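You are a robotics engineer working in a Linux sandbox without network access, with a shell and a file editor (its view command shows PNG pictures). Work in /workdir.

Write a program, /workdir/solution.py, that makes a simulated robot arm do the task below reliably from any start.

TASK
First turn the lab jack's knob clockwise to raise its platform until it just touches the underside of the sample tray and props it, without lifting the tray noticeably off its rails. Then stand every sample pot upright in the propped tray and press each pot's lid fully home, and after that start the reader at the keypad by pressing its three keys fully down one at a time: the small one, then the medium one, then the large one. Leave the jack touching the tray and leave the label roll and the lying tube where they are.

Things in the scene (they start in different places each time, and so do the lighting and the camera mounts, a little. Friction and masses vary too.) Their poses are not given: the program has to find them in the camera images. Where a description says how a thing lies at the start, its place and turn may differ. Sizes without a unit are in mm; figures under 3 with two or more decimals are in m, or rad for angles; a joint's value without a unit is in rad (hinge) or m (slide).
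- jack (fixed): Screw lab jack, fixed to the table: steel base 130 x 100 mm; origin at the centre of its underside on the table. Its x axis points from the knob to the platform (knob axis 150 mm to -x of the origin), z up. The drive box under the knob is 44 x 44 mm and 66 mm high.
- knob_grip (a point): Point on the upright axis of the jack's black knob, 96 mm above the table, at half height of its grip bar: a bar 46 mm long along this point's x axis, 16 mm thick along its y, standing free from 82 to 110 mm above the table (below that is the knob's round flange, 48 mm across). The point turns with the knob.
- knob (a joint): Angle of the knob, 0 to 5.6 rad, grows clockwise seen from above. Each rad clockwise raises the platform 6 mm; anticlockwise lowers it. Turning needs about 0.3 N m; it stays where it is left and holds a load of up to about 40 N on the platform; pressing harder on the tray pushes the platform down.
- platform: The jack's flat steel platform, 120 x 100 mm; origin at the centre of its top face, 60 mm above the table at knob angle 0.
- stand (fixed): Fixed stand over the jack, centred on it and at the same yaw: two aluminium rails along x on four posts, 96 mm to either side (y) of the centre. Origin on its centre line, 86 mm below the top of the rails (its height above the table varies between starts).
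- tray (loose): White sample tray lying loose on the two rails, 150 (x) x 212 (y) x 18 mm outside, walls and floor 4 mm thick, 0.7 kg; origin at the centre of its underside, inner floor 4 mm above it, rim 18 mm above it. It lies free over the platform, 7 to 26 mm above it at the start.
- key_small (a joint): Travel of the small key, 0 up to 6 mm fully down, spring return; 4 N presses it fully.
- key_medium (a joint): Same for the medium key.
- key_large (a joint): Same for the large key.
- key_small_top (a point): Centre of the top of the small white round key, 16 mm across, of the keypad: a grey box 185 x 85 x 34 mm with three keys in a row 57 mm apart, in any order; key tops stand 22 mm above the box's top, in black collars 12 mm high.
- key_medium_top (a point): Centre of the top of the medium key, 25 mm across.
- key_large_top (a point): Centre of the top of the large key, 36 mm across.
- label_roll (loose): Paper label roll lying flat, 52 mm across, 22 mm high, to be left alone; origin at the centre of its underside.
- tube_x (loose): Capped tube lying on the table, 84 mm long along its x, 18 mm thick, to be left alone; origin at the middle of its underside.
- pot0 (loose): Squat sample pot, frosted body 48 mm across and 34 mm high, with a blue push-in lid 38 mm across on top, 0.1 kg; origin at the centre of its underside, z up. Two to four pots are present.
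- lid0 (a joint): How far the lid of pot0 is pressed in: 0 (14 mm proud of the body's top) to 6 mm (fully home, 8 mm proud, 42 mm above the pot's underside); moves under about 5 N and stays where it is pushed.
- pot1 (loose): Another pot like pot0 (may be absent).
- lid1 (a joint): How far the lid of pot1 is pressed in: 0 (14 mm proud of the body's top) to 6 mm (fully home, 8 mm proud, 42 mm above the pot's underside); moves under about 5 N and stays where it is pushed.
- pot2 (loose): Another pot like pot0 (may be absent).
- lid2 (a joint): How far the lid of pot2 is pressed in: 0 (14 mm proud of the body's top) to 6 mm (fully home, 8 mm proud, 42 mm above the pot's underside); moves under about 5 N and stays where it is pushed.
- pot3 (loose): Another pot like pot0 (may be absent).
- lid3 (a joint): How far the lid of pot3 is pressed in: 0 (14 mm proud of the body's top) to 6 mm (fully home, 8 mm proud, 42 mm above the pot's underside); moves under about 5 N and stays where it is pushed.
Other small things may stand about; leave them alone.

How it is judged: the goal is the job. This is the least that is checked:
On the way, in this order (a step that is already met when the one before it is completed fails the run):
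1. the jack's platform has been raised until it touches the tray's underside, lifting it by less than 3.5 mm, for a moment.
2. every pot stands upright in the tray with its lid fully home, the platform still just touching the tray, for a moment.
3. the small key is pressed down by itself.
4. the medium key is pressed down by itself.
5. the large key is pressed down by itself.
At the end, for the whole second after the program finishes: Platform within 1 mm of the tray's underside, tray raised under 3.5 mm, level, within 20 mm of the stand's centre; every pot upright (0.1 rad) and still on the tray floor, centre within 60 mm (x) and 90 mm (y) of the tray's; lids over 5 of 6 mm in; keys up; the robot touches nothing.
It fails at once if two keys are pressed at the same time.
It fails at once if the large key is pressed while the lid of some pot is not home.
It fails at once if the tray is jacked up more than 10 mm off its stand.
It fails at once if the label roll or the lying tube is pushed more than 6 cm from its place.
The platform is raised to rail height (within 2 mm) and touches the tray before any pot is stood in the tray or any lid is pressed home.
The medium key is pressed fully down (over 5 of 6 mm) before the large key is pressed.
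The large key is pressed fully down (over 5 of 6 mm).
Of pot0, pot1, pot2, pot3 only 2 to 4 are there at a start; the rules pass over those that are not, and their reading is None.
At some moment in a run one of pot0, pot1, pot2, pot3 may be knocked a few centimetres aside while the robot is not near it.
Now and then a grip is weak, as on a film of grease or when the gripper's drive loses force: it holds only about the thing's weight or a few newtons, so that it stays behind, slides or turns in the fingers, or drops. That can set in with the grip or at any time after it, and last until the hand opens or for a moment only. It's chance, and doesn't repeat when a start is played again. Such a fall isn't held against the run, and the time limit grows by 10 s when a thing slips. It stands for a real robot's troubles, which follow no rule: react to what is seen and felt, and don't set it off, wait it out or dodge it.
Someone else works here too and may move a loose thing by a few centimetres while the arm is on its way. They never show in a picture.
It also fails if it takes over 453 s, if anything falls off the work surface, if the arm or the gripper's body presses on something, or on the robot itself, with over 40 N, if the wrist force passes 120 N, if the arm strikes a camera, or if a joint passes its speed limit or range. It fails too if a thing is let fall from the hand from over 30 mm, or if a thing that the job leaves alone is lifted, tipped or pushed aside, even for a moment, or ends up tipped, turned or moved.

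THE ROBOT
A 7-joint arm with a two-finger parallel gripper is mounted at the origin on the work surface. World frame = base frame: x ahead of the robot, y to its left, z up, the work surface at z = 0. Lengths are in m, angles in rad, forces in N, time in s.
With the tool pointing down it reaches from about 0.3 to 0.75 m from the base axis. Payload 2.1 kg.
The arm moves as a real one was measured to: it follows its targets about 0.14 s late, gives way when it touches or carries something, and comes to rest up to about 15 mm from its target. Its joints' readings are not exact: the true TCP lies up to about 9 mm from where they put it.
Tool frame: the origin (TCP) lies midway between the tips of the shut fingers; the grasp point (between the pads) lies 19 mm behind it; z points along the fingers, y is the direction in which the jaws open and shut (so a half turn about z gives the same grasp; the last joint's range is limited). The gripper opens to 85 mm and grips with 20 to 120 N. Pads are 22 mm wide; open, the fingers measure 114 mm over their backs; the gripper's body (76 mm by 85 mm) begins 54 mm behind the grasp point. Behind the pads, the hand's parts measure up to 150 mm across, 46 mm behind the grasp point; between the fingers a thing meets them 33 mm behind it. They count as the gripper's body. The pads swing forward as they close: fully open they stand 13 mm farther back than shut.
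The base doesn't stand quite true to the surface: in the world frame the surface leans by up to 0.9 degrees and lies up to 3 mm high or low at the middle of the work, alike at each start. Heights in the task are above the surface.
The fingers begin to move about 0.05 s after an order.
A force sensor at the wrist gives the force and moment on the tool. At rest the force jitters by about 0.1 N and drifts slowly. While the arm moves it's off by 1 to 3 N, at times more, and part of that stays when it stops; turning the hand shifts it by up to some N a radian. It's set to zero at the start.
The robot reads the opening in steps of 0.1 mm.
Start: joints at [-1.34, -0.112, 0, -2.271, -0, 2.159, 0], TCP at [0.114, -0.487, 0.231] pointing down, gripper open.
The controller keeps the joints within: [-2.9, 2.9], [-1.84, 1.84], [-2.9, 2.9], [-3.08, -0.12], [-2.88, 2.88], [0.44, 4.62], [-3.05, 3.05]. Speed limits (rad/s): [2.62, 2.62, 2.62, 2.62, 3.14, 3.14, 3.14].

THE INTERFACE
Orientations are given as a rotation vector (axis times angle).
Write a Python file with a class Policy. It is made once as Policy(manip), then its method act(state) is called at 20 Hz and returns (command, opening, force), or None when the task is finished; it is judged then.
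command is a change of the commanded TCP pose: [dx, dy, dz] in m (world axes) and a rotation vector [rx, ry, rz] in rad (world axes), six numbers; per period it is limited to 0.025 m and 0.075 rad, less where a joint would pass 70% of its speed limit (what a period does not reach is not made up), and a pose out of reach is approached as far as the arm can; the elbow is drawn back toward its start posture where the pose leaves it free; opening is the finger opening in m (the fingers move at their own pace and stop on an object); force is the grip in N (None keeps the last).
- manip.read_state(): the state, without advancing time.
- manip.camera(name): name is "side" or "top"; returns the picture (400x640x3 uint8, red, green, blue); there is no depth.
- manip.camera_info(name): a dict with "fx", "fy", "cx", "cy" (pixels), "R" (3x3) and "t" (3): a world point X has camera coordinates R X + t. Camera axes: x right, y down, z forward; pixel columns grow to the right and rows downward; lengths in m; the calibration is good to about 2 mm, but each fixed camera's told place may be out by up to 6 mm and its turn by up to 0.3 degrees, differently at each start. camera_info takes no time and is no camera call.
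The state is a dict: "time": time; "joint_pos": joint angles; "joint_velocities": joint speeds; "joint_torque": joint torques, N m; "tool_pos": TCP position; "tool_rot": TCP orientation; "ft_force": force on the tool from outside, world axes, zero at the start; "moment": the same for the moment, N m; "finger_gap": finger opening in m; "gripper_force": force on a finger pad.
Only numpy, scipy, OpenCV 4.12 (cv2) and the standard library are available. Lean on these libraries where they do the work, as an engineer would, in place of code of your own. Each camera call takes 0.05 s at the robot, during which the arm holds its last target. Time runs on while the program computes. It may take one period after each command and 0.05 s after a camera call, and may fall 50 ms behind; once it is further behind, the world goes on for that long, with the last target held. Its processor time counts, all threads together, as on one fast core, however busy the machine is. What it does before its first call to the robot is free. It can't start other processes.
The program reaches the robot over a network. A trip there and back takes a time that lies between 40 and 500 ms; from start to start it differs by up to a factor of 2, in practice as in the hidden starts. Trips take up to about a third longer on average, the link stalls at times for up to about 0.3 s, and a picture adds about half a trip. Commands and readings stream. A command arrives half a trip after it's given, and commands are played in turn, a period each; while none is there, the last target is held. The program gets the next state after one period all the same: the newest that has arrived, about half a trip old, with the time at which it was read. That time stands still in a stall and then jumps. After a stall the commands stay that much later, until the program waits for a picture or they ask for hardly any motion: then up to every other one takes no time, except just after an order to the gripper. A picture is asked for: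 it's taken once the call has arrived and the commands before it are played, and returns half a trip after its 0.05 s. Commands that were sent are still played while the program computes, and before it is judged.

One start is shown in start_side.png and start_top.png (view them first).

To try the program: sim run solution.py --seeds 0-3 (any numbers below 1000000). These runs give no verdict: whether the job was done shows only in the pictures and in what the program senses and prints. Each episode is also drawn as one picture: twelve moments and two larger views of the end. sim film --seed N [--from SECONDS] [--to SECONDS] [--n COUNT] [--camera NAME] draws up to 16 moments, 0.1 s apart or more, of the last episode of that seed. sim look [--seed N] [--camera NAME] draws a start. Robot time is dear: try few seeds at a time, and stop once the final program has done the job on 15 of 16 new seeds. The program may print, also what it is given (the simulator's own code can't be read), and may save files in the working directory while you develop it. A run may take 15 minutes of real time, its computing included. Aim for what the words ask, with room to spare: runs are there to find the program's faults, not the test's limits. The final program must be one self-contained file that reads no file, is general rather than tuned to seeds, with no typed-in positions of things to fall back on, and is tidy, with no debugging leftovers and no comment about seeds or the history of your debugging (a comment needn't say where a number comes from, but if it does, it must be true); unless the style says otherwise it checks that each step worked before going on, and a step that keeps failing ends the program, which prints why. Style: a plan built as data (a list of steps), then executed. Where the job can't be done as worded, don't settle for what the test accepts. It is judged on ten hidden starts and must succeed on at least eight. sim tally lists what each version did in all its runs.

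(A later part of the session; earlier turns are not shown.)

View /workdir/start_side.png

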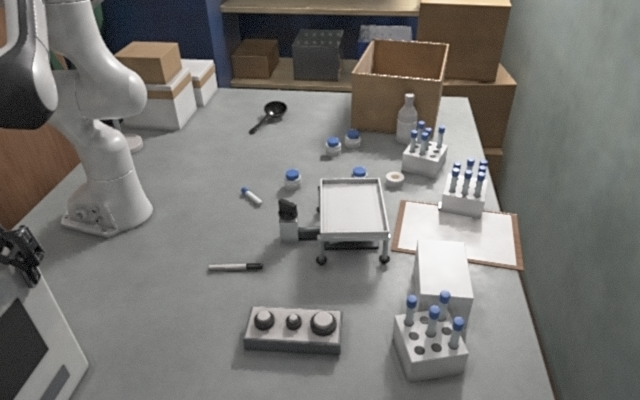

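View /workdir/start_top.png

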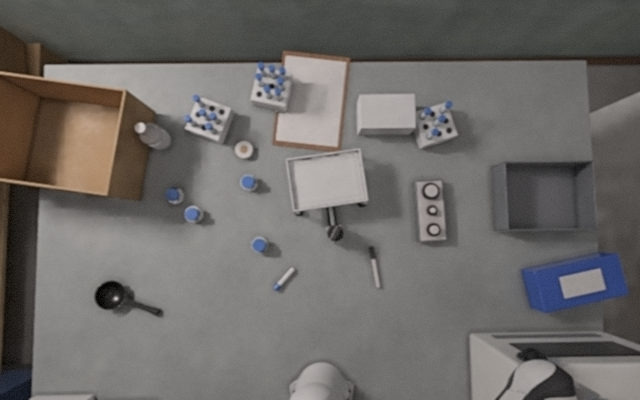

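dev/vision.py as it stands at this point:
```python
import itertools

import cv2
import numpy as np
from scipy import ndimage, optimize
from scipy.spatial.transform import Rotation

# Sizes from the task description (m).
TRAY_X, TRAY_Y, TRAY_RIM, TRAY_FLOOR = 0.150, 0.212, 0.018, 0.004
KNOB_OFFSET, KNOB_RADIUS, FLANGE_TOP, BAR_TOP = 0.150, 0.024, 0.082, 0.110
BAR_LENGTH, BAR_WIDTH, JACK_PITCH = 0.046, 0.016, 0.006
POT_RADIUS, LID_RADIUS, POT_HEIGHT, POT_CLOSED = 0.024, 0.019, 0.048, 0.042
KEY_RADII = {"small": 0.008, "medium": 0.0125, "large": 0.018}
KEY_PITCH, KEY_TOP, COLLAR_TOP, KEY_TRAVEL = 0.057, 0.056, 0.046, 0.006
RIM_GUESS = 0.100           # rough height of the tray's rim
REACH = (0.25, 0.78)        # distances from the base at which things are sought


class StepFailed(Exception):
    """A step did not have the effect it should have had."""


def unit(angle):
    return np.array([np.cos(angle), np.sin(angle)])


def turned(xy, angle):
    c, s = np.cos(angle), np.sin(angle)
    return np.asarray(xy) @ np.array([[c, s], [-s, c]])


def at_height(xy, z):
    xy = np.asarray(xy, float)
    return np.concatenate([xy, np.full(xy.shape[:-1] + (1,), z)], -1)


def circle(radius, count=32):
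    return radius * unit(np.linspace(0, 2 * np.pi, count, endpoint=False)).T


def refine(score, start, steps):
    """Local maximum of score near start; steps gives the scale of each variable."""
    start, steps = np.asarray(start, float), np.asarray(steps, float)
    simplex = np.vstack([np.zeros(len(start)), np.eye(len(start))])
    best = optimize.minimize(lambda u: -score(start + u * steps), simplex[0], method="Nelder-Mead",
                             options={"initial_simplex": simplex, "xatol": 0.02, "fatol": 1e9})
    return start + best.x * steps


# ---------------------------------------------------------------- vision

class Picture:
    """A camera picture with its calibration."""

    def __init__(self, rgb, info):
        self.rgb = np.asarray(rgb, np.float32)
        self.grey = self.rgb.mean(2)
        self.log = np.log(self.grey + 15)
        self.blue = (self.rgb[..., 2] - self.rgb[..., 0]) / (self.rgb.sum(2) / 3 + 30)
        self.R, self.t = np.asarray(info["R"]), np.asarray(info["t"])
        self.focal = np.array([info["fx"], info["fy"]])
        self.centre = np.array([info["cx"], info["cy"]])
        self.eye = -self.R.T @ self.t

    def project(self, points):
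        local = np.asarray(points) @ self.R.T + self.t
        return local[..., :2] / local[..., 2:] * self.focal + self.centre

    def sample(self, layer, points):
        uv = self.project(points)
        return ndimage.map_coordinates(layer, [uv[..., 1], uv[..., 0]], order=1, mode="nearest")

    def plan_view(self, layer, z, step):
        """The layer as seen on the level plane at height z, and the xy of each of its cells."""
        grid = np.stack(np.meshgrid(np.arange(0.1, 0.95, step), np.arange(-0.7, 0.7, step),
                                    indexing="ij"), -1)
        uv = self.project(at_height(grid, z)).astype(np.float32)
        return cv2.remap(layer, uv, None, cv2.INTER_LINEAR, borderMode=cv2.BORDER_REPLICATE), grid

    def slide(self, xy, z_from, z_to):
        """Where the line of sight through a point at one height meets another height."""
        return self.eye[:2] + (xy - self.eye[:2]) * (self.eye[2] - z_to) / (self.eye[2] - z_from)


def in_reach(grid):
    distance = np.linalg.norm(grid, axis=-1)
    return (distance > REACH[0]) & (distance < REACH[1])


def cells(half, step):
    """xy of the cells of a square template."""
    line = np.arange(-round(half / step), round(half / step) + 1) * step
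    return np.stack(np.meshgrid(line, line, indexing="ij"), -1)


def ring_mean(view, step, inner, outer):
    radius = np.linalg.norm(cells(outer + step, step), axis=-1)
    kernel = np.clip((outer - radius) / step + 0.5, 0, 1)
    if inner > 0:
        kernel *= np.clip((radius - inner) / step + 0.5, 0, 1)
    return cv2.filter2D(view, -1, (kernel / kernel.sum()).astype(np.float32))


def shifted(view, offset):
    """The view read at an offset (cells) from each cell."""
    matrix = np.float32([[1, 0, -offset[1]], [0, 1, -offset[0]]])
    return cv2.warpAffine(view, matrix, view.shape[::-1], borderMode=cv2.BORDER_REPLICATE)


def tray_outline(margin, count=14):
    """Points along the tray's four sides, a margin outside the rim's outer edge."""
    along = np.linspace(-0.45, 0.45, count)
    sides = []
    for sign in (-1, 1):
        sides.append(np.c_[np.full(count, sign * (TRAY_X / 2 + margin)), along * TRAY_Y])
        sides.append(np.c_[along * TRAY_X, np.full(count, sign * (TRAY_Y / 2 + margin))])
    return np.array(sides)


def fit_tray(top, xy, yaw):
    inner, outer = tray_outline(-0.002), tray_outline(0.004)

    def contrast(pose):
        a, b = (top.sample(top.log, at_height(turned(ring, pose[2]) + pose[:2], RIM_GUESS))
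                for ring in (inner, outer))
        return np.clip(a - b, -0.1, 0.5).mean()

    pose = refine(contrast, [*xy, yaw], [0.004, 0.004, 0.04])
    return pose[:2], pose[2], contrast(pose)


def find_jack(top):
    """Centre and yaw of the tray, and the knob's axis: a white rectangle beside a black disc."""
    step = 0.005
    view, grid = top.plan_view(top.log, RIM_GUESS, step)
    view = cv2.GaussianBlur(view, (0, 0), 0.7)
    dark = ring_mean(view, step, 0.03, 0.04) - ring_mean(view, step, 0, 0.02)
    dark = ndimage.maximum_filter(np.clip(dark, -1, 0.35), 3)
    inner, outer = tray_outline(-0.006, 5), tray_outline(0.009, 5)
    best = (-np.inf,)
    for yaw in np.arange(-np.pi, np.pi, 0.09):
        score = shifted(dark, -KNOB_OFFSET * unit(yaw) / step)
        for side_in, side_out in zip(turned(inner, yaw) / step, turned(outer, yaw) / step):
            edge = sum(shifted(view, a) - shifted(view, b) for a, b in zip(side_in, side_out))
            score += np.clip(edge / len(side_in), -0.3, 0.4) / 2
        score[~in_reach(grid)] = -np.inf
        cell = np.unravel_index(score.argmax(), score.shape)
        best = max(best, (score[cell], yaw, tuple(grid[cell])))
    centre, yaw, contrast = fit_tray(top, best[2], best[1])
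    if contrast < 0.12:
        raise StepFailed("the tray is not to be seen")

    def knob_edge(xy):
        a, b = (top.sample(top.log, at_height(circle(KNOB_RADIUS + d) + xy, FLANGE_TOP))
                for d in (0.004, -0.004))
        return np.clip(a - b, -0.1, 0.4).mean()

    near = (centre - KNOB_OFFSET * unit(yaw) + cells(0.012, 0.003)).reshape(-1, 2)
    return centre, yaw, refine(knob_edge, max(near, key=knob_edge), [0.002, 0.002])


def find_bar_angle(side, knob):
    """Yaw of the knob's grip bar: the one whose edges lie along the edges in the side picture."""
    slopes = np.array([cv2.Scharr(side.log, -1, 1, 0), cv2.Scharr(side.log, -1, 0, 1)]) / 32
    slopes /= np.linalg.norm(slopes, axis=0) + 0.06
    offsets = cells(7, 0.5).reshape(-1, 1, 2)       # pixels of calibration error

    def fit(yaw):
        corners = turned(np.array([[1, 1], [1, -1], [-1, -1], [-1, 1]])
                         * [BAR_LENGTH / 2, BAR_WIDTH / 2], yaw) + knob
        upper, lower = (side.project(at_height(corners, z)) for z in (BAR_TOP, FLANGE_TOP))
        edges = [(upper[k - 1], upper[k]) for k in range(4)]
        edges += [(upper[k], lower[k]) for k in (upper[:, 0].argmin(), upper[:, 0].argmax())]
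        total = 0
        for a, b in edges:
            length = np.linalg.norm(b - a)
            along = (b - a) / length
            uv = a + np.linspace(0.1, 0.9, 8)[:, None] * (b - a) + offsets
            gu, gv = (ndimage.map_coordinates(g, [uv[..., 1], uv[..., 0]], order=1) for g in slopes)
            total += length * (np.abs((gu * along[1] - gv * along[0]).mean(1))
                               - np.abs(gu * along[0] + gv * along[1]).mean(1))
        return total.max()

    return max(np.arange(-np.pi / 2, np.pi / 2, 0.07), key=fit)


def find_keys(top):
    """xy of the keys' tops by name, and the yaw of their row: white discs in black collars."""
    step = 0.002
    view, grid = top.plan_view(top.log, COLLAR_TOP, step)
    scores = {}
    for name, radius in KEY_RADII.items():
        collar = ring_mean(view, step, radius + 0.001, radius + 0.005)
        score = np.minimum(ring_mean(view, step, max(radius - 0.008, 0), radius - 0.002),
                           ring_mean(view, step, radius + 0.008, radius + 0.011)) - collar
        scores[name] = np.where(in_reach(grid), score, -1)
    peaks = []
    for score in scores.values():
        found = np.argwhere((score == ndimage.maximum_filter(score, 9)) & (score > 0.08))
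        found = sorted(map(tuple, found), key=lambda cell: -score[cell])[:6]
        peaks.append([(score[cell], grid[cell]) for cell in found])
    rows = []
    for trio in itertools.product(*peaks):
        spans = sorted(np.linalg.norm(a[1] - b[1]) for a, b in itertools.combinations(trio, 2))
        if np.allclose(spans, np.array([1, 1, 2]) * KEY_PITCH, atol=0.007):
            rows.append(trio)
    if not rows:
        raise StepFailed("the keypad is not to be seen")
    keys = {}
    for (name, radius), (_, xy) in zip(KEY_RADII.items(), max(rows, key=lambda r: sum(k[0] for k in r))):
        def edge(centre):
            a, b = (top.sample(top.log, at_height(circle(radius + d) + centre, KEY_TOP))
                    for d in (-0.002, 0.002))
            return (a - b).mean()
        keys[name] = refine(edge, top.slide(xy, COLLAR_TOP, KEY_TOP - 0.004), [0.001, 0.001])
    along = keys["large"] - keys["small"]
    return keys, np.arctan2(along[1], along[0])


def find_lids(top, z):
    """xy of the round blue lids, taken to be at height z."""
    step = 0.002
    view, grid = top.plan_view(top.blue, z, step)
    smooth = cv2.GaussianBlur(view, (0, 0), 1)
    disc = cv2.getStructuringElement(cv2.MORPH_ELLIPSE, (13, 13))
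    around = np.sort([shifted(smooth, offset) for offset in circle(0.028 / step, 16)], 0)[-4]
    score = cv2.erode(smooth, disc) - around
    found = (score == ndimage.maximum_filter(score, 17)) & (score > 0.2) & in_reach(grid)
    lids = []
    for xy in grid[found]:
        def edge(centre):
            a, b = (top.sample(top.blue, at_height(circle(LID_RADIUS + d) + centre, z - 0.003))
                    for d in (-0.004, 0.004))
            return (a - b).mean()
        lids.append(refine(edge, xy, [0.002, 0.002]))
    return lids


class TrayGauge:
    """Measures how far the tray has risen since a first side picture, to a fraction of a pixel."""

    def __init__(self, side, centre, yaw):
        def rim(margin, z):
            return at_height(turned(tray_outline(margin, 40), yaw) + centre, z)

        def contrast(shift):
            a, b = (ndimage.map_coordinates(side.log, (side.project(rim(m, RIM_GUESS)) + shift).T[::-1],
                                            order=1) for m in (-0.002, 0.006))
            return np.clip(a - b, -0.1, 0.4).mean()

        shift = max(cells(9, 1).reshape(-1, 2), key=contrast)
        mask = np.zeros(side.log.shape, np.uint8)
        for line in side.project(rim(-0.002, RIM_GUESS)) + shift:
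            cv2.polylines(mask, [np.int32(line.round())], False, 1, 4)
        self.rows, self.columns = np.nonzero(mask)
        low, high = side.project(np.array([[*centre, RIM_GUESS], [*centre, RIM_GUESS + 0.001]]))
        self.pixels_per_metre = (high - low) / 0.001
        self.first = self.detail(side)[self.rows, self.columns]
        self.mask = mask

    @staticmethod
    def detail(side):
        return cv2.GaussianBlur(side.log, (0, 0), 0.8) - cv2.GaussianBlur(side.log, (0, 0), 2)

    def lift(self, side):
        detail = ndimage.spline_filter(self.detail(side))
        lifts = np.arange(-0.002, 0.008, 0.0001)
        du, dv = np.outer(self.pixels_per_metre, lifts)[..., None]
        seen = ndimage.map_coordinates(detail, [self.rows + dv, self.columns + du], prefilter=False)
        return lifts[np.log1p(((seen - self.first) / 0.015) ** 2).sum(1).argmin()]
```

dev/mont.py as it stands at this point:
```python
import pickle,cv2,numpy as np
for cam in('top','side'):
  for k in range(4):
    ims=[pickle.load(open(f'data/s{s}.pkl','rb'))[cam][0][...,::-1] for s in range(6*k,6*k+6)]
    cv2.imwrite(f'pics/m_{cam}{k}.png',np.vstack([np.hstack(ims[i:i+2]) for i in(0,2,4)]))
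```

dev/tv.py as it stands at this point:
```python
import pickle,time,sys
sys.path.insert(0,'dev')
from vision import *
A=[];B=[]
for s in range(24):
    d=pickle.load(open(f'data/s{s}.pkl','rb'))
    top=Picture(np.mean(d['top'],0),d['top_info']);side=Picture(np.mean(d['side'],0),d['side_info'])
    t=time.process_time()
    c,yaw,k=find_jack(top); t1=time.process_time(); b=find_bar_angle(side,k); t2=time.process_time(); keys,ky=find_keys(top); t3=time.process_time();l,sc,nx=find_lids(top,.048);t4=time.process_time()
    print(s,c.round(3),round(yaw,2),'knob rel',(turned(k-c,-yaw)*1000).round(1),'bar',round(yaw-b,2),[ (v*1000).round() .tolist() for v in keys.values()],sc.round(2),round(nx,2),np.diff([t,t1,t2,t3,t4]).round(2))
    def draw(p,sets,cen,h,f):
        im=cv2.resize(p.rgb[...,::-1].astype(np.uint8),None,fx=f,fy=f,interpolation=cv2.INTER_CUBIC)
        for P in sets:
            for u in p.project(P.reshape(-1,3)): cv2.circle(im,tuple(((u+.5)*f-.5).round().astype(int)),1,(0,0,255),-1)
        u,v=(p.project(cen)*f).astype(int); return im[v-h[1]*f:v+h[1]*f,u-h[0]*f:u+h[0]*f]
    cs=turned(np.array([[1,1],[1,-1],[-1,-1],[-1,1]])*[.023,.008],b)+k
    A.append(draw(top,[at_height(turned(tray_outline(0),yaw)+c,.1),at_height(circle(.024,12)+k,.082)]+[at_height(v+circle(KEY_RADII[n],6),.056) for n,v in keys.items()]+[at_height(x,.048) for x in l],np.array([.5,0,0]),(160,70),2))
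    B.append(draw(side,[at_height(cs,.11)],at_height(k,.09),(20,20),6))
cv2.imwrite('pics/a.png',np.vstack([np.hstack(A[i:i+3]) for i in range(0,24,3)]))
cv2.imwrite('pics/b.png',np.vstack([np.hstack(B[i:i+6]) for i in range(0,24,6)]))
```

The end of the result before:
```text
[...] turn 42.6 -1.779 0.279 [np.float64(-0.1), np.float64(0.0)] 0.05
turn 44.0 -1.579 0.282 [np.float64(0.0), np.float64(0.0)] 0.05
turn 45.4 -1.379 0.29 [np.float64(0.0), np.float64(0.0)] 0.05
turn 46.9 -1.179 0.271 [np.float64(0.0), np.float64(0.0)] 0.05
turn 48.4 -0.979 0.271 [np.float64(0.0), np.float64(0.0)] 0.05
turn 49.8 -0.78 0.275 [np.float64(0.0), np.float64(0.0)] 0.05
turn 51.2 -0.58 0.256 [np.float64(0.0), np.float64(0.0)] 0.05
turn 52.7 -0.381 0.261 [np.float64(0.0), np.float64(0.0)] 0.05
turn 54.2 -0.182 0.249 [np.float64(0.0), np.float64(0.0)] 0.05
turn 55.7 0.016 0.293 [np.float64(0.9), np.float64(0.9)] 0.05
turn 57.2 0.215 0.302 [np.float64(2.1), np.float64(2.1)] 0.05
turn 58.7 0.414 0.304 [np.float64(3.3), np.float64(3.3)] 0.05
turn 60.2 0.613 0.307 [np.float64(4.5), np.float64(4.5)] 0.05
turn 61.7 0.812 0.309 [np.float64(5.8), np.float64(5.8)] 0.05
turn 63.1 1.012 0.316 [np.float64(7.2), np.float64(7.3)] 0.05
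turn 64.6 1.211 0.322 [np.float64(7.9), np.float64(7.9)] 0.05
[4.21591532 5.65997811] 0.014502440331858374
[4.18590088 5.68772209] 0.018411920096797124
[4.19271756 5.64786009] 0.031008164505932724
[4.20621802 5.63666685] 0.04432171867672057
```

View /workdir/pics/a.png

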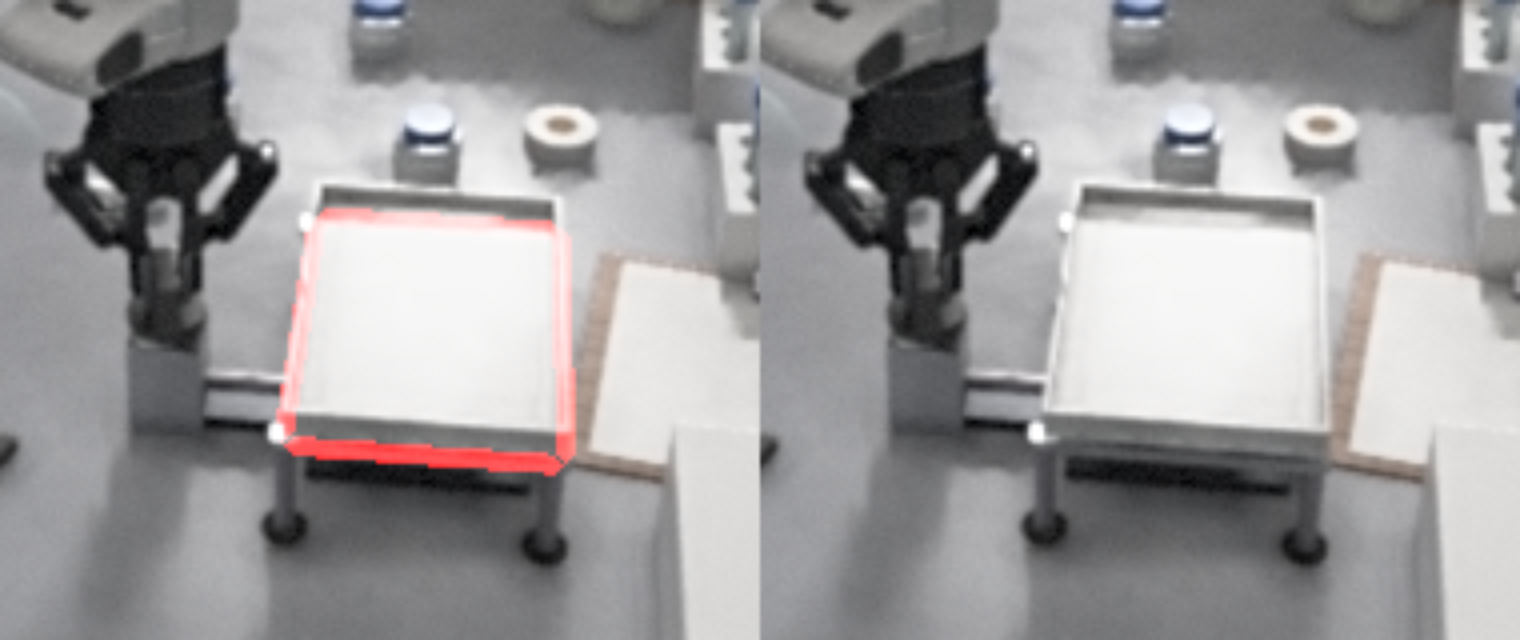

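```bash
cd /workdir; python3 - <<'E'
s=open('/workdir/dev/vision.py').read()
s=s.replace('''            a, b = (ndimage.map_coordinates(side.log, (side.project(rim(m, RIM_GUESS)) + shift).T[::-1],
                                            order=1) for m in (-0.002, 0.006))
            return np.clip(a - b, -0.1, 0.4).mean()

        shift = max(cells(9, 1).reshape(-1, 2), key=contrast)
''','''            inside, on, outside = (ndimage.map_coordinates(side.log, (uv + shift).T[::-1], order=1)
                                   for uv in outlines)
            return (np.clip(on - outside, -0.1, 0.15) + np.clip(on - inside, -0.1, 0.1)).mean()

        outlines = [side.project(rim(margin, RIM_GUESS)) for margin in (-0.009, -0.002, 0.005)]
        shift = max(cells(10, 0.5).reshape(-1, 2), key=contrast)
''')
open('/workdir/dev/vision.py','w').write(s)
E
cat > dev/tg.py <<'E'
import pickle,time,sys
sys.path.insert(0,'dev')
from vision import *
B=[]
for s in range(24):
    d=pickle.load(open(f'data/s{s}.pkl','rb'))
    top=Picture(d['top'][0],d['top_info']);side=Picture(d['side'][0],d['side_info'])
    c,yaw,k=find_jack(top); G=TrayGauge(side,c,yaw)
    im=d['side'][0].copy(); im[G.mask>0,0]//=2
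    u,v=side.project(at_height(c,.1)).astype(int)
    B.append(cv2.resize(im[v-50:v+50,u-55:u+55,::-1],None,fx=2.6,fy=2.6))
cv2.imwrite('pics/b.png',np.vstack([np.hstack(B[i:i+6]) for i in range(0,24,6)]))
E
python3 dev/tg.py
```

View /workdir/pics/b.png

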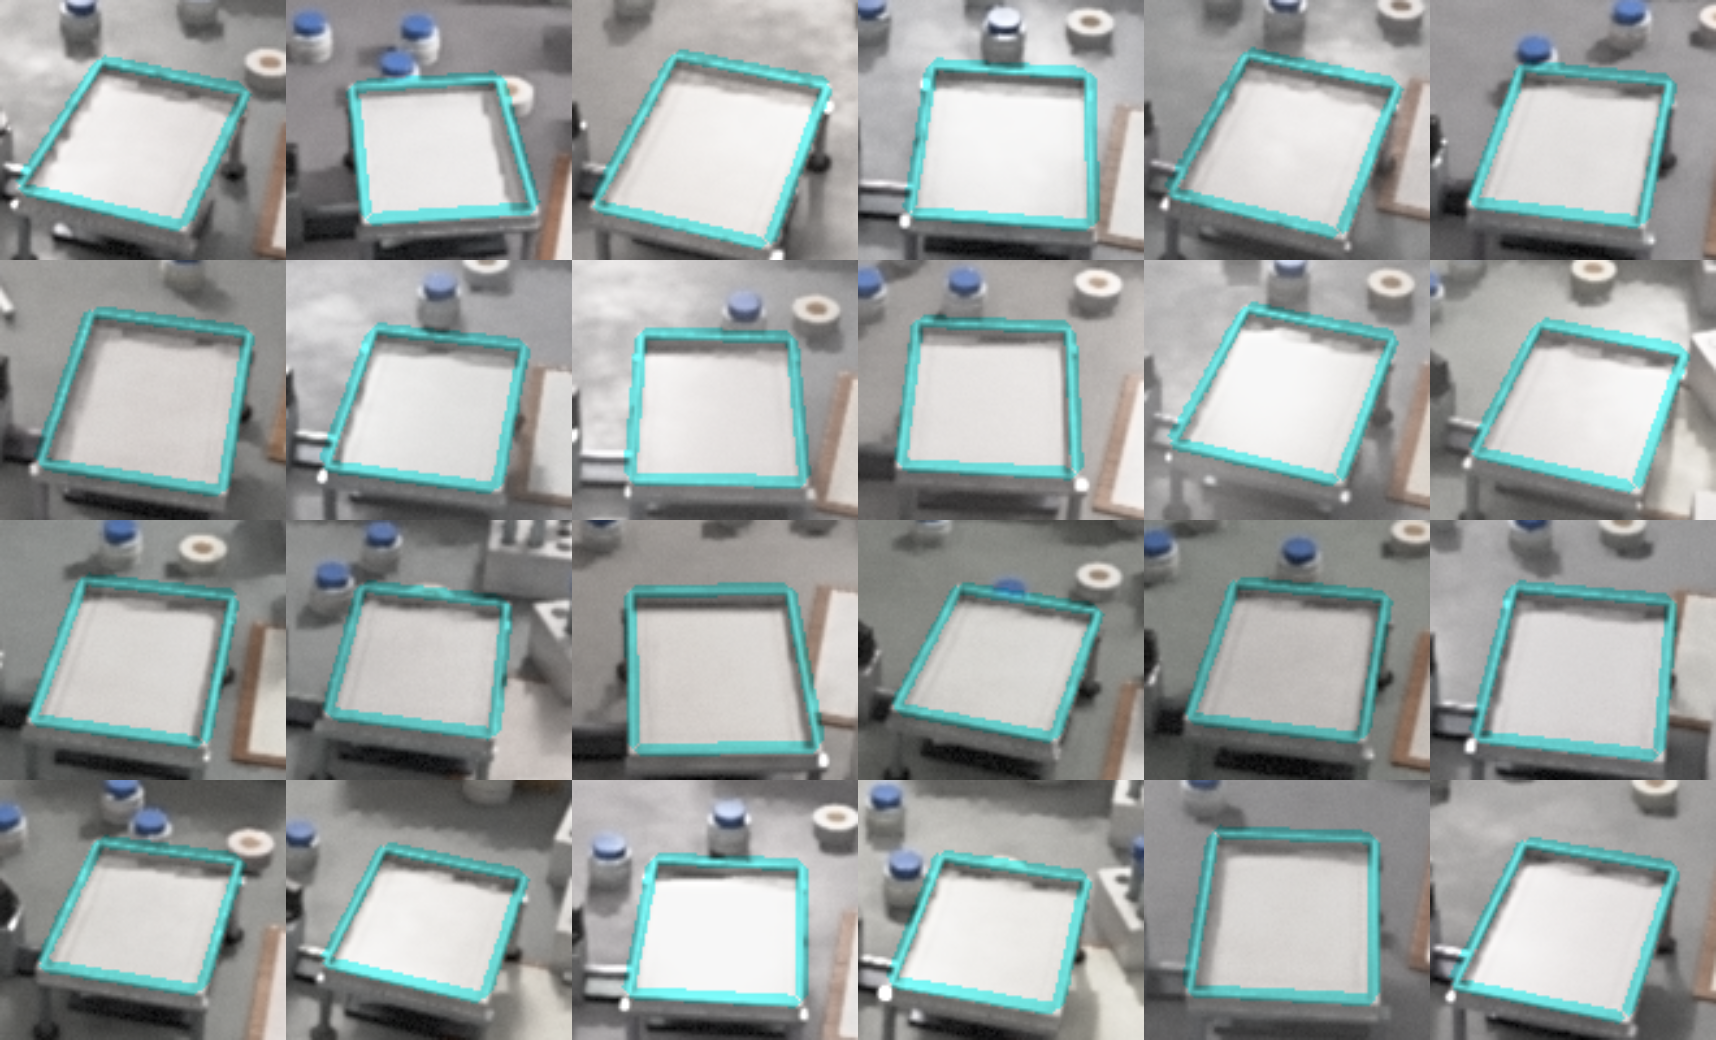

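```bash
cd /workdir; python3 - <<'E'
s=open('/workdir/dev/vision.py').read()
s=s.replace("        self.mask = mask\n","")
s=s.replace('''class TrayGauge:''','''def find_clutter(top):
    """xy of points on small bright or blue things that lie on the table."""
    step, height = 0.003, 0.012
    grey, grid = top.plan_view(top.grey, height, step)
    blue, _ = top.plan_view(top.blue, height, step)
    table = cv2.medianBlur(np.uint8(grey), 41)
    return grid[((grey > 1.12 * table + 4) | (blue > 0.25)) & in_reach(grid)]


class TrayGauge:''')
open('/workdir/dev/vision.py','w').write(s)
E
cat > dev/control.py <<'E'


# ---------------------------------------------------------------- motion

PERIOD = 0.05
LAG = 0.8                   # s from a command until the readings show its effect, at worst
SPEED, TURN_RATE = 0.22, 0.9
WRIST_LIMIT = 2.85          # rad of the last joint that the program uses
HOLD = np.zeros(6)


def attitude(yaw, tilt):
    """Tool pointing down, its x axis at yaw, tilted about the jaws' axis."""
    return Rotation.from_euler("ZYX", [yaw, tilt, np.pi])


def azimuth(xy):
    return np.arctan2(xy[1], xy[0])


def nearest_half_turn(yaw, wanted):
    """Of the yaws that give the same grasp as yaw, the one nearest to wanted."""
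    return yaw + np.pi * np.round((wanted - yaw) / np.pi)


class Arm:
    """Motions as generators that yield one command a period.

    Positions are those that the top camera sees; offset leads from them to the arm's readings.
    """

    def __init__(self, state):
        self.state = state
        self.offset = np.zeros(3)
        self.aim = self.position
        self.yaw, self.tilt = self.true_yaw, 0.0
        self.opening, self.grip = 0.085, 40.0

    @property
    def position(self):
        return np.asarray(self.state["tool_pos"]) - self.offset

    @property
    def true_yaw(self):
        return azimuth(Rotation.from_rotvec(self.state["tool_rot"]).apply([1, 0, 0]))

    @property
    def gap(self):
        return self.state["finger_gap"]

    @property
    def upward_force(self):
        return self.state["ft_force"][2]

    def calibrate(self, error):
        self.offset = self.offset + error
        self.aim = self.aim - error

    def step(self, shift, turn=0.0, tip=0.0):
        before = attitude(self.yaw, self.tilt)
        self.aim, self.yaw, self.tilt = self.aim + shift, self.yaw + turn, self.tilt + tip
        return np.r_[shift, (attitude(self.yaw, self.tilt) * before.inv()).as_rotvec()]

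    def move(self, goal, yaw=None, tilt=None, speed=SPEED):
        """Glide along a straight line; the arm is still on its way when this returns."""
        shift = np.asarray(goal) - self.aim
        turn = 0.0 if yaw is None else yaw - self.yaw
        tip = 0.0 if tilt is None else tilt - self.tilt
        distance = np.linalg.norm(shift)
        duration = max(distance / speed, 2 * np.sqrt(distance), np.hypot(turn, tip) / TURN_RATE, 0.2)
        phase = np.linspace(0, 1, int(duration / PERIOD) + 2)
        for share in np.diff(phase ** 2 * (3 - 2 * phase)):
            yield self.step(shift * share, turn * share, tip * share)

    def rise(self, z, speed=SPEED):
        if self.aim[2] < z:
            yield from self.move([*self.aim[:2], z], speed=speed)

    def settle(self):
        """Wait until all commands have been played and the arm and the fingers are at rest."""
        start, recent = self.state["time"], []
        while self.state["time"] < start + 3:
            yield HOLD
            now = self.state["time"]
            recent = [r for r in recent if now - 0.3 < r[0] < now]
            recent.append((now, *self.position, self.gap, 0.05 * self.state["joint_pos"][6]))
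            if now > start + LAG and len(recent) > 3 and np.ptp(recent[-4:], axis=0)[1:].max() < 3e-4:
                return

    def correct(self, tolerance=0.002):
        """Settle, and make up for the arm's coming to rest beside its aim."""
        for _ in range(4):
            yield from self.settle()
            error = self.aim - self.position
            twist = (attitude(self.yaw, self.tilt)
                     * Rotation.from_rotvec(self.state["tool_rot"]).inv()).as_rotvec()
            if np.linalg.norm(error * [1, 1, 0.4]) < tolerance and np.linalg.norm(twist) < 0.04:
                return
            for _ in range(5):
                yield np.r_[error, twist * (np.linalg.norm(twist) > 0.025)] / 5
        yield from self.settle()
        if np.linalg.norm(self.aim - self.position) > 0.008:
            raise StepFailed("the arm does not get to where it is sent")

    def fingers(self, opening):
        self.opening = opening
        yield from self.settle()

    def descend(self, z, force, speed):
        """Go straight down from rest to height z; stop early and return True on meeting force."""
        unloaded = self.upward_force
        for _ in range(6):
            travel = self.position[2] - z
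            while travel > 0 and self.upward_force - unloaded < force:
                drift = (self.aim - self.position) * [1, 1, 0]
                steer = 0.6 * PERIOD * drift * (self.upward_force - unloaded < 1.5)
                stride = min(travel, speed * PERIOD)
                travel -= stride
                yield self.step(np.array([0, 0, -stride])) + np.r_[steer, 0, 0, 0]
            yield from self.settle()
            if self.upward_force - unloaded > 0.8 * force:
                return True
            if self.position[2] < z + 0.002:
                return False
        raise StepFailed("the arm does not go down")


# ---------------------------------------------------------------- the job

OUTLOOK = np.array([0.32, -0.05, 0.21])     # TCP position that leaves the cameras a free view
SAFE_HEIGHT = 0.17
LIFT_WANTED, LIFT_RANGE = 0.0009, (0.0005, 0.0015)
GRASP_HEIGHT = 0.012                        # TCP above the underside of a pot that is held
PICK_OPENING, RELEASE_OPENING = 0.072, 0.060
SLOTS = np.array([[0.032, -0.042], [-0.032, -0.042], [0.032, 0.042], [-0.032, 0.042]])


def clearance(points, xy, yaw, half_size):
    """Distance from a box (half sizes along the tool's x and y) to the nearest of some points."""
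    if not len(points):
        return 1.0
    beyond = np.abs(turned(np.reshape(points, (-1, 2)) - xy, -yaw)) - half_size
    return (np.linalg.norm(np.maximum(beyond, 0), axis=1) + np.minimum(beyond.max(1), 0)).min()


def finger_box(opening):
    return np.array([0.012, opening / 2 + 0.015])


def pot_outlines(pots):
    return np.reshape([pot + circle(POT_RADIUS, 24) for pot in pots], (-1, 2))


def nearest(places, xy):
    return min(places, key=lambda place: np.linalg.norm(place - xy), default=None)


def any_near(places, xy, distance):
    return any(np.linalg.norm(place - xy) < distance for place in places)


class Job:
    """What is known about the scene, and the actions that the plan is made of."""

    def __init__(self, manip, arm):
        self.manip, self.arm = manip, arm
        self.floor = RIM_GUESS - TRAY_RIM + TRAY_FLOOR
        self.knob_turned = 0.0
        self.knob_felt = False
        self.pressed = []

    # ---- looking

    def picture(self, name, count=1):
        frames = [self.manip.camera(name) for _ in range(count)]
        return Picture(np.mean(frames, 0), self.manip.camera_info(name))

    def survey(self):
        top, side = self.picture("top", 2), self.picture("side", 2)
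        yield HOLD
        self.tray, self.tray_yaw, self.knob = find_jack(top)
        self.bar_yaw = find_bar_angle(side, self.knob)
        self.keys, self.keypad_yaw = find_keys(top)
        self.gauge = TrayGauge(side, self.tray, self.tray_yaw)
        self.read_table(top)
        self.pot_count = len(self.waiting)
        if not 2 <= self.pot_count <= 4:
            raise StepFailed(f"{self.pot_count} pots seen, but there must be 2 to 4")

    def over_tray(self, xy, margin=0.0):
        local = np.abs(turned(xy - self.tray, -self.tray_yaw))
        return np.all(local < np.array([TRAY_X, TRAY_Y]) / 2 + margin, axis=-1)

    def find_pots(self, top):
        """The upright pots on the table and those in the tray."""
        waiting, loaded = [], []
        for lid in find_lids(top, POT_HEIGHT):
            raised = top.slide(lid, POT_HEIGHT - 0.003, self.floor + POT_CLOSED)
            if self.over_tray(raised):
                loaded.append(raised)
            else:
                waiting.append(lid)
        return waiting, loaded

    def read_table(self, top):
        self.eye = top.eye
        self.waiting, self.loaded = self.find_pots(top)
        self.clutter = find_clutter(top)
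        for pot in self.waiting:
            for seen in (pot, top.slide(pot, POT_HEIGHT - 0.01, 0.012)):
                self.clutter = self.clutter[np.linalg.norm(self.clutter - seen, axis=1) > 0.031]

    def look_over(self):
        """Move out of the way and see where the pots are."""
        yield from self.arm.rise(SAFE_HEIGHT)
        yield from self.arm.move(OUTLOOK, azimuth(OUTLOOK), 0.0)
        yield from self.arm.settle()
        self.read_table(self.picture("top"))
        yield HOLD

    def look_closely(self, pot, yaw):
        """Where the pot is now, seen with the hand waiting just beside the line of sight."""
        side = 1 if turned(pot - self.eye[:2], -azimuth(pot))[1] > 0 else -1
        beside = pot + 0.11 * unit(azimuth(pot) + side * 2.3)
        yield from self.arm.move(at_height(beside, 0.15), yaw)
        yield from self.arm.settle()
        others = [other for other in self.waiting if other is not pot]
        seen, _ = self.find_pots(self.picture("top"))
        yield HOLD
        now = nearest(seen, pot)
        if now is None or np.linalg.norm(now - pot) > 0.06:
            return pot
        self.waiting = seen + [other for other in others if not any_near(seen, other, 0.045)]
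        return now

    def tray_lift(self):
        lift = self.gauge.lift(self.picture("side"))
        yield HOLD
        return lift

    # ---- the jack

    def knob_yaw(self):
        """Yaw at which to take the bar so that the wrist can turn it clockwise the farthest."""
        return nearest_half_turn(self.bar_yaw, azimuth(self.knob) + WRIST_LIMIT - np.pi / 2)

    def feel_knob(self):
        """Touch the top of the knob, which gives the error of the arm's height reading."""
        arm = self.arm
        yield from arm.rise(arm.aim[2] + 0.03)
        arm.opening = 0.0
        crosswise = nearest_half_turn(self.bar_yaw + np.pi / 2, self.knob_yaw() - 1)
        yield from arm.move(at_height(self.knob, 0.22), crosswise)
        yield from arm.move(at_height(self.knob, BAR_TOP + 0.022))
        yield from arm.correct()
        touched = yield from arm.descend(BAR_TOP - 0.016, 3, 0.012)
        height = arm.position[2]
        yield from arm.rise(BAR_TOP + 0.04)
        if not touched:
            raise StepFailed("the knob is not where it was seen")
        arm.calibrate([0, 0, height - BAR_TOP])

    def take_knob(self):
        arm = self.arm
        yield from arm.rise(BAR_TOP + 0.04)
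        arm.opening, arm.grip = 0.065, 60.0
        yield from arm.move(at_height(self.knob, arm.aim[2]), self.knob_yaw())
        yield from arm.move(at_height(self.knob, BAR_TOP + 0.012))
        yield from arm.correct()
        if (yield from arm.descend(FLANGE_TOP + 0.009, 5, 0.025)):
            raise StepFailed("the fingers do not get down beside the knob's bar")
        yield from arm.fingers(0.0)
        if not self.holds_knob():
            self.bar_yaw -= np.clip((arm.gap - BAR_WIDTH) / 0.025, 0, np.pi / 2)
            raise StepFailed(f"the fingers closed to {arm.gap * 1000:.0f} mm on the knob's bar")

    def holds_knob(self):
        return abs(self.arm.gap - BAR_WIDTH) < 0.004

    def turn_knob(self, angle, jaw_planes):
        """Turn clockwise while giving way sideways; note the plane midway between the jaws."""
        arm = self.arm
        yield from arm.move([*arm.position[:2], arm.aim[2]], arm.yaw - angle)
        yield from arm.settle()
        if not self.holds_knob():
            raise StepFailed("the knob slipped in the fingers")
        self.bar_yaw, self.knob_turned = arm.yaw, self.knob_turned + angle
        normal = unit(arm.true_yaw + np.pi / 2)
        jaw_planes.append([*normal, normal @ (arm.position[:2] - self.knob)])

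    def leave_knob(self, jaw_planes):
        """Let go. The jaw planes all hold the knob's axis, which ties the arm to the camera."""
        if len(jaw_planes) >= 3:
            planes = np.vstack([jaw_planes, [[0.03, 0, 0], [0, 0.03, 0]]])
            self.arm.calibrate([*np.linalg.lstsq(planes[:, :2], planes[:, 2], rcond=None)[0], 0])
        jaw_planes.clear()
        yield from self.arm.fingers(0.065)
        yield from self.arm.rise(BAR_TOP + 0.04)

    def prop_tray(self):
        """Turn the knob until the side camera sees that the platform has just taken the tray."""
        holding, jaw_planes = False, []
        try:
            while not LIFT_RANGE[0] <= (lift := (yield from self.tray_lift())) <= LIFT_RANGE[1]:
                if self.knob_turned > 0.030 / JACK_PITCH:
                    raise StepFailed("the tray does not rise although the knob has been turned")
                if holding and self.arm.state["joint_pos"][6] > WRIST_LIMIT - 0.2:
                    yield from self.leave_knob(jaw_planes)
                    holding = False
                if not holding:
                    yield from self.take_knob()
                    holding = True
                angle = 0.2 if lift < 0.0003 else max((LIFT_WANTED - lift) / JACK_PITCH, -0.15)
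                yield from self.turn_knob(angle, jaw_planes)
        except StepFailed:
            yield from self.leave_knob(jaw_planes)
            raise
        if holding:
            yield from self.leave_knob(jaw_planes)

    def feel_floor(self):
        """Touch the middle of the propped tray to learn the height of its floor."""
        arm = self.arm
        arm.opening = 0.0
        yield from arm.move(at_height(self.tray, SAFE_HEIGHT - 0.02), azimuth(self.tray))
        yield from arm.move(at_height(self.tray, 0.115))
        yield from arm.settle()
        touched = yield from arm.descend(0.06, 3, 0.015)
        self.floor = arm.position[2]
        yield from arm.rise(SAFE_HEIGHT)
        if not touched:
            raise StepFailed("the tray's floor is not where it was seen")

    # ---- the pots

    def grasp_yaw(self, pot):
        """The yaw that keeps the hand farthest from the things around a pot, and the room it leaves."""
        low = np.vstack([self.clutter, pot_outlines([p for p in self.waiting if p is not pot])])
        low = low[np.linalg.norm(low - pot, axis=1) < 0.1]
        tall = np.vstack([turned(tray_outline(0.008).reshape(-1, 2), self.tray_yaw) + self.tray,
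                          self.knob + circle(0.032)])

        def room(yaw):
            return min(clearance(low, pot, yaw, finger_box(PICK_OPENING)),
                       clearance(tall, pot, yaw, [0.03, 0.075]), 0.02)

        yaw = max(np.arange(-np.pi / 2, np.pi / 2, 0.1) + azimuth(pot),
                  key=lambda yaw: room(yaw) - 0.0005 * abs(yaw - azimuth(pot)))
        return yaw, room(yaw)

    def free_place(self):
        """Place and yaw for the next pot: over the platform, with room for the fingers."""
        walls = turned(tray_outline(-0.004, 40).reshape(-1, 2), self.tray_yaw) + self.tray
        things = np.vstack([walls, pot_outlines(self.loaded)])

        def merit(option):
            local, turn, cost = option
            xy = turned(local, self.tray_yaw) + self.tray
            if any_near(self.loaded, xy, POT_RADIUS):
                return -1
            return min(np.linalg.norm(things - xy, axis=1).min() - POT_RADIUS, 0.009,
                       clearance(things, xy, self.tray_yaw + turn, finger_box(RELEASE_OPENING))) - cost

        options = [(slot + nudge, turn, 2e-4 * rank + 0.05 * np.linalg.norm(nudge) + 0.001 * abs(turn))
                   for rank, slot in enumerate(SLOTS) for nudge in cells(0.024, 0.008).reshape(-1, 2)
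                   for turn in (0, -0.8, 0.8, 1.57)]
        local, turn, _ = best = max(options, key=merit)
        if merit(best) < -0.003:
            raise StepFailed("there is no room for another pot in the tray")
        return turned(local, self.tray_yaw) + self.tray, self.tray_yaw + turn

    def holds_pot(self):
        return abs(self.arm.gap - 2 * POT_RADIUS) < 0.004

    def while_holding(self, motion):
        """Run a motion, but break it off if the pot leaves the fingers."""
        for command in motion:
            yield command
            if self.arm.gap < LID_RADIUS:
                raise StepFailed("the pot slipped out of the fingers")

    def pick(self, pot):
        arm = self.arm
        arm.opening, arm.grip = PICK_OPENING, 40.0
        pot = yield from self.look_closely(pot, self.grasp_yaw(pot)[0])
        yield from arm.move(at_height(pot, 0.13), self.grasp_yaw(pot)[0])
        yield from arm.move(at_height(pot, POT_HEIGHT + 0.012))
        yield from arm.correct()
        if (yield from arm.descend(GRASP_HEIGHT, 4, 0.025)):
            raise StepFailed("the fingers met something on their way down")
        yield from arm.fingers(0.0)
        if not self.holds_pot():
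            gap = arm.gap
            yield from arm.fingers(PICK_OPENING)
            raise StepFailed(f"the fingers closed to {gap * 1000:.0f} mm on the pot")

    def set_down(self, surface):
        """Lower the pot until it stands on the surface, and let go."""
        arm = self.arm
        yield from arm.move([*arm.aim[:2], surface + GRASP_HEIGHT + 0.028])
        yield from arm.correct(0.003)
        stands = yield from arm.descend(surface + 0.002, 3, 0.018)
        yield from arm.move([*arm.aim[:2], arm.aim[2] + 0.002 * stands])
        yield from arm.fingers(RELEASE_OPENING)

    def load_pot(self, number):
        """Stand one more pot in the tray unless it holds so many, and see that it stands there."""
        arm = self.arm
        yield from self.look_over()
        if len(self.loaded) >= number:
            return
        if not self.waiting:
            raise StepFailed("no upright pot is to be seen on the table")
        place, yaw = self.free_place()
        pot = max(self.waiting, key=lambda p: self.grasp_yaw(p)[1] - 0.01 * np.linalg.norm(p - place))
        yield from self.pick(pot)
        carry_height = self.floor + POT_HEIGHT + GRASP_HEIGHT + 0.025
        yield from self.while_holding(arm.rise(0.05, 0.05))
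        yield from self.while_holding(arm.rise(carry_height, 0.12))
        yield from self.while_holding(arm.move(at_height(place, carry_height), yaw, speed=0.16))
        yield from self.while_holding(self.set_down(self.floor))
        raise Recheck

    def press(self, xy, yaw, top, lowest, force):
        """Press down on a spot with the shut fingertips; returns the height at which they stopped."""
        arm = self.arm
        arm.opening = 0.0
        yield from arm.move(at_height(xy, max(arm.aim[2], top + 0.035)), yaw)
        yield from arm.move(at_height(xy, top + 0.014))
        yield from arm.correct()
        stopped = yield from arm.descend(lowest, force, 0.011)
        height = arm.position[2]
        yield from arm.rise(top + 0.035)
        if not stopped:
            raise StepFailed("there was nothing under the fingertips")
        return height

    def press_lids(self):
        """Press every lid that has not been pressed where it now is."""
        yield from self.look_over()
        if len(self.loaded) < self.pot_count:
            raise StepFailed("a pot is missing from the tray")
        unpressed = [pot for pot in self.loaded if not any_near(self.pressed, pot, 0.008)]
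        self.pressed = [pot for pot in self.pressed if any_near(self.loaded, pot, 0.008)]
        for pot in unpressed:
            home = self.floor + POT_CLOSED
            height = yield from self.press(pot, self.tray_yaw, self.floor + POT_HEIGHT, home - 0.025, 10)
            if abs(height - home) > 0.003:
                raise StepFailed(f"a lid stopped {(height - home) * 1000:+.1f} mm from home")
            self.pressed.append(pot)
        if unpressed:
            raise Recheck

    # ---- the keypad

    def press_key(self, name):
        xy = self.keys[name]
        yaw = nearest_half_turn(self.keypad_yaw, azimuth(xy))
        height = yield from self.press(xy, yaw, KEY_TOP + 0.004, KEY_TOP - 0.035, 8)
        print(name, height)

    def withdraw(self):
        yield from self.look_over()
        print("final lift", (yield from self.tray_lift()), len(self.loaded))


class Recheck(Exception):
    """The step has acted and is to run again to see whether that was enough."""


Step = namedtuple("Step", "title action arguments tries")


def make_plan(job):
    """The steps that follow the survey, for the scene that it found."""
    return [
        Step("feel the knob's height", job.feel_knob, (), 2),
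        Step("prop the tray", job.prop_tray, (), 5),
        Step("feel the tray's floor", job.feel_floor, (), 2),
        *[Step(f"stand pot {n} in the tray", job.load_pot, (n,), 6) for n in range(1, job.pot_count + 1)],
        Step("press the lids home", job.press_lids, (), 5),
        *[Step(f"press the {name} key", job.press_key, (name,), 3) for name in KEY_RADII],
        Step("withdraw", job.withdraw, (), 2),
    ]


class Policy:
    def __init__(self, manip):
        self.manip = manip
        self.arm = None

    def act(self, state):
        if self.arm is None:
            self.arm = Arm(state)
            self.job = Job(self.manip, self.arm)
            self.commands = self.run(self.job)
        self.arm.state = state
        command = next(self.commands, None)
        return None if command is None else (command, self.arm.opening, self.arm.grip)

    def run(self, job):
        if (yield from self.execute([Step("survey the table", job.survey, (), 3)])):
            if (yield from self.execute(make_plan(job))):
                print("Done.")

    def execute(self, plan):
        for step in plan:
            reason = "it never had its effect"
            for _ in range(step.tries):
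                try:
                    yield from step.action(*step.arguments)
                    print(f"{self.arm.state['time']:.0f} s: {step.title}: done")
                    break
                except Recheck:
                    pass
                except StepFailed as failure:
                    reason = str(failure)
                    print(f"{self.arm.state['time']:.0f} s: {step.title}: {reason}")
            else:
                print(f"Stopped: could not {step.title}: {reason}.")
                return False
        return True
E
cat > dev/logtail.py <<'E'

import pickle as _pk, os as _os
_P=Policy
class _M:
    def __init__(s,m,p): s.m=m; s.p=p
    def camera(s,n):
        im=s.m.camera(n); s.p.pics.append((n,im,s.m.camera_info(n),len(s.p.log))); return im
    def camera_info(s,n): return s.m.camera_info(n)
class Policy(_P):
    def __init__(s,m):
        s.log=[];s.pics=[]; super().__init__(_M(m,s)); s.fn='/workdir/data/run_%d.pkl'%_os.getpid(); print(s.fn)
    def act(s,st):
        try: r=super().act(st)
        except Exception:
            import traceback; print(traceback.format_exc()); r=None
        s.log.append(dict(st,aim=s.arm.aim+s.arm.offset,off=s.arm.offset,opening=s.arm.opening))
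        if r is None or len(s.log)%600==0: _pk.dump((s.log,s.pics),open(s.fn,'wb'))
        if r is None: print('offset',(s.arm.offset*1000).round(1),'floor',round(s.job.floor,4),'turned',round(s.job.knob_turned,2),'loaded',[(turned(p-s.job.tray,-s.job.tray_yaw)*1000).round().tolist() for p in s.job.loaded])
        return r
E
sed -i 's/^import itertools/import itertools\nfrom collections import namedtuple/' dev/vision.py
cat dev/vision.py dev/control.py > solution.py; cat solution.py dev/logtail.py > dev/t.py; time sim run dev/t.py --seeds 3-4
```

```text
seed 3: ran (233.94 s, 2.08 s of it while the program computed)
  peaks (forces smoothed over 0.04 s; joint_speed as a share of its limit): {'wrist_N': 15.28, 'joint_speed': 0.43}; upsets: ['pot0 was moved 25 mm at 20.2 s', 'pot3 knocked at 36.9 s']
  printed:
    /workdir/data/run_8097.pkl
    2 s: survey the table: done
    13 s: feel the knob's height: done
    60 s: prop the tray: done
    67 s: feel the tray's floor: done
    97 s: stand pot 1 in the tray: done
    130 s: stand pot 2 in the tray: done
    163 s: stand pot 3 in the tray: done
    200 s: press the lids home: done
    small 0.049139387056340335
    212 s: press the small key: done
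    medium 0.04934679649328549
    220 s: press the medium key: done
    large 0.04961915954854355
    228 s: press the large key: done
    final lift 0.00020000000000000096 3
    232 s: withdraw: done
    Done.
    offset [3.9 6.  2.1] floor 0.0833 turned 3.0 loaded [[-35.0, -41.0], [27.0, 41.0], [37.0, -42.0]]
seed 4: ran (254.02 s, 2.26 s of it while the program computed)
  peaks (forces smoothed over 0.04 s; joint_speed as a share of its limit): {'wrist_N': 14.64, 'joint_speed': 0.42}
  printed:
    /workdir/data/run_8098.pkl
    2 s: survey the table: done
    13 s: feel the knob's height: done
    52 s: prop the tray: done
    58 s: feel the tray's floor: done
    86 s: stand pot 1 in the tray: done
    115 s: stand pot 2 in the tray: done
    148 s: stand pot 3 in the tray: done
    180 s: stand pot 4 in the tray: done
    220 s: press the lids home: done
    small 0.049311231554942186
    231 s: press the small key: done
    medium 0.04997521435451154
    240 s: press the medium key: done
    large 0.04975185337584967
    248 s: press the large key: done
    final lift 8.673617379884035e-19 4
    252 s: withdraw: done
    Done.
    offset [9.7 1.8 2.2] floor 0.087 turned 3.6 loaded [[-35.0, -40.0], [-44.0, 41.0], [33.0, -41.0], [19.0, 41.0]]
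seed 3 drawn, picture: /workdir/pics/film_29_3.png
seed 4 drawn, picture: /workdir/pics/film_29_4.png
2 run

real	5m32.434s
user	0m0.023s
sys	0m0.016s
```

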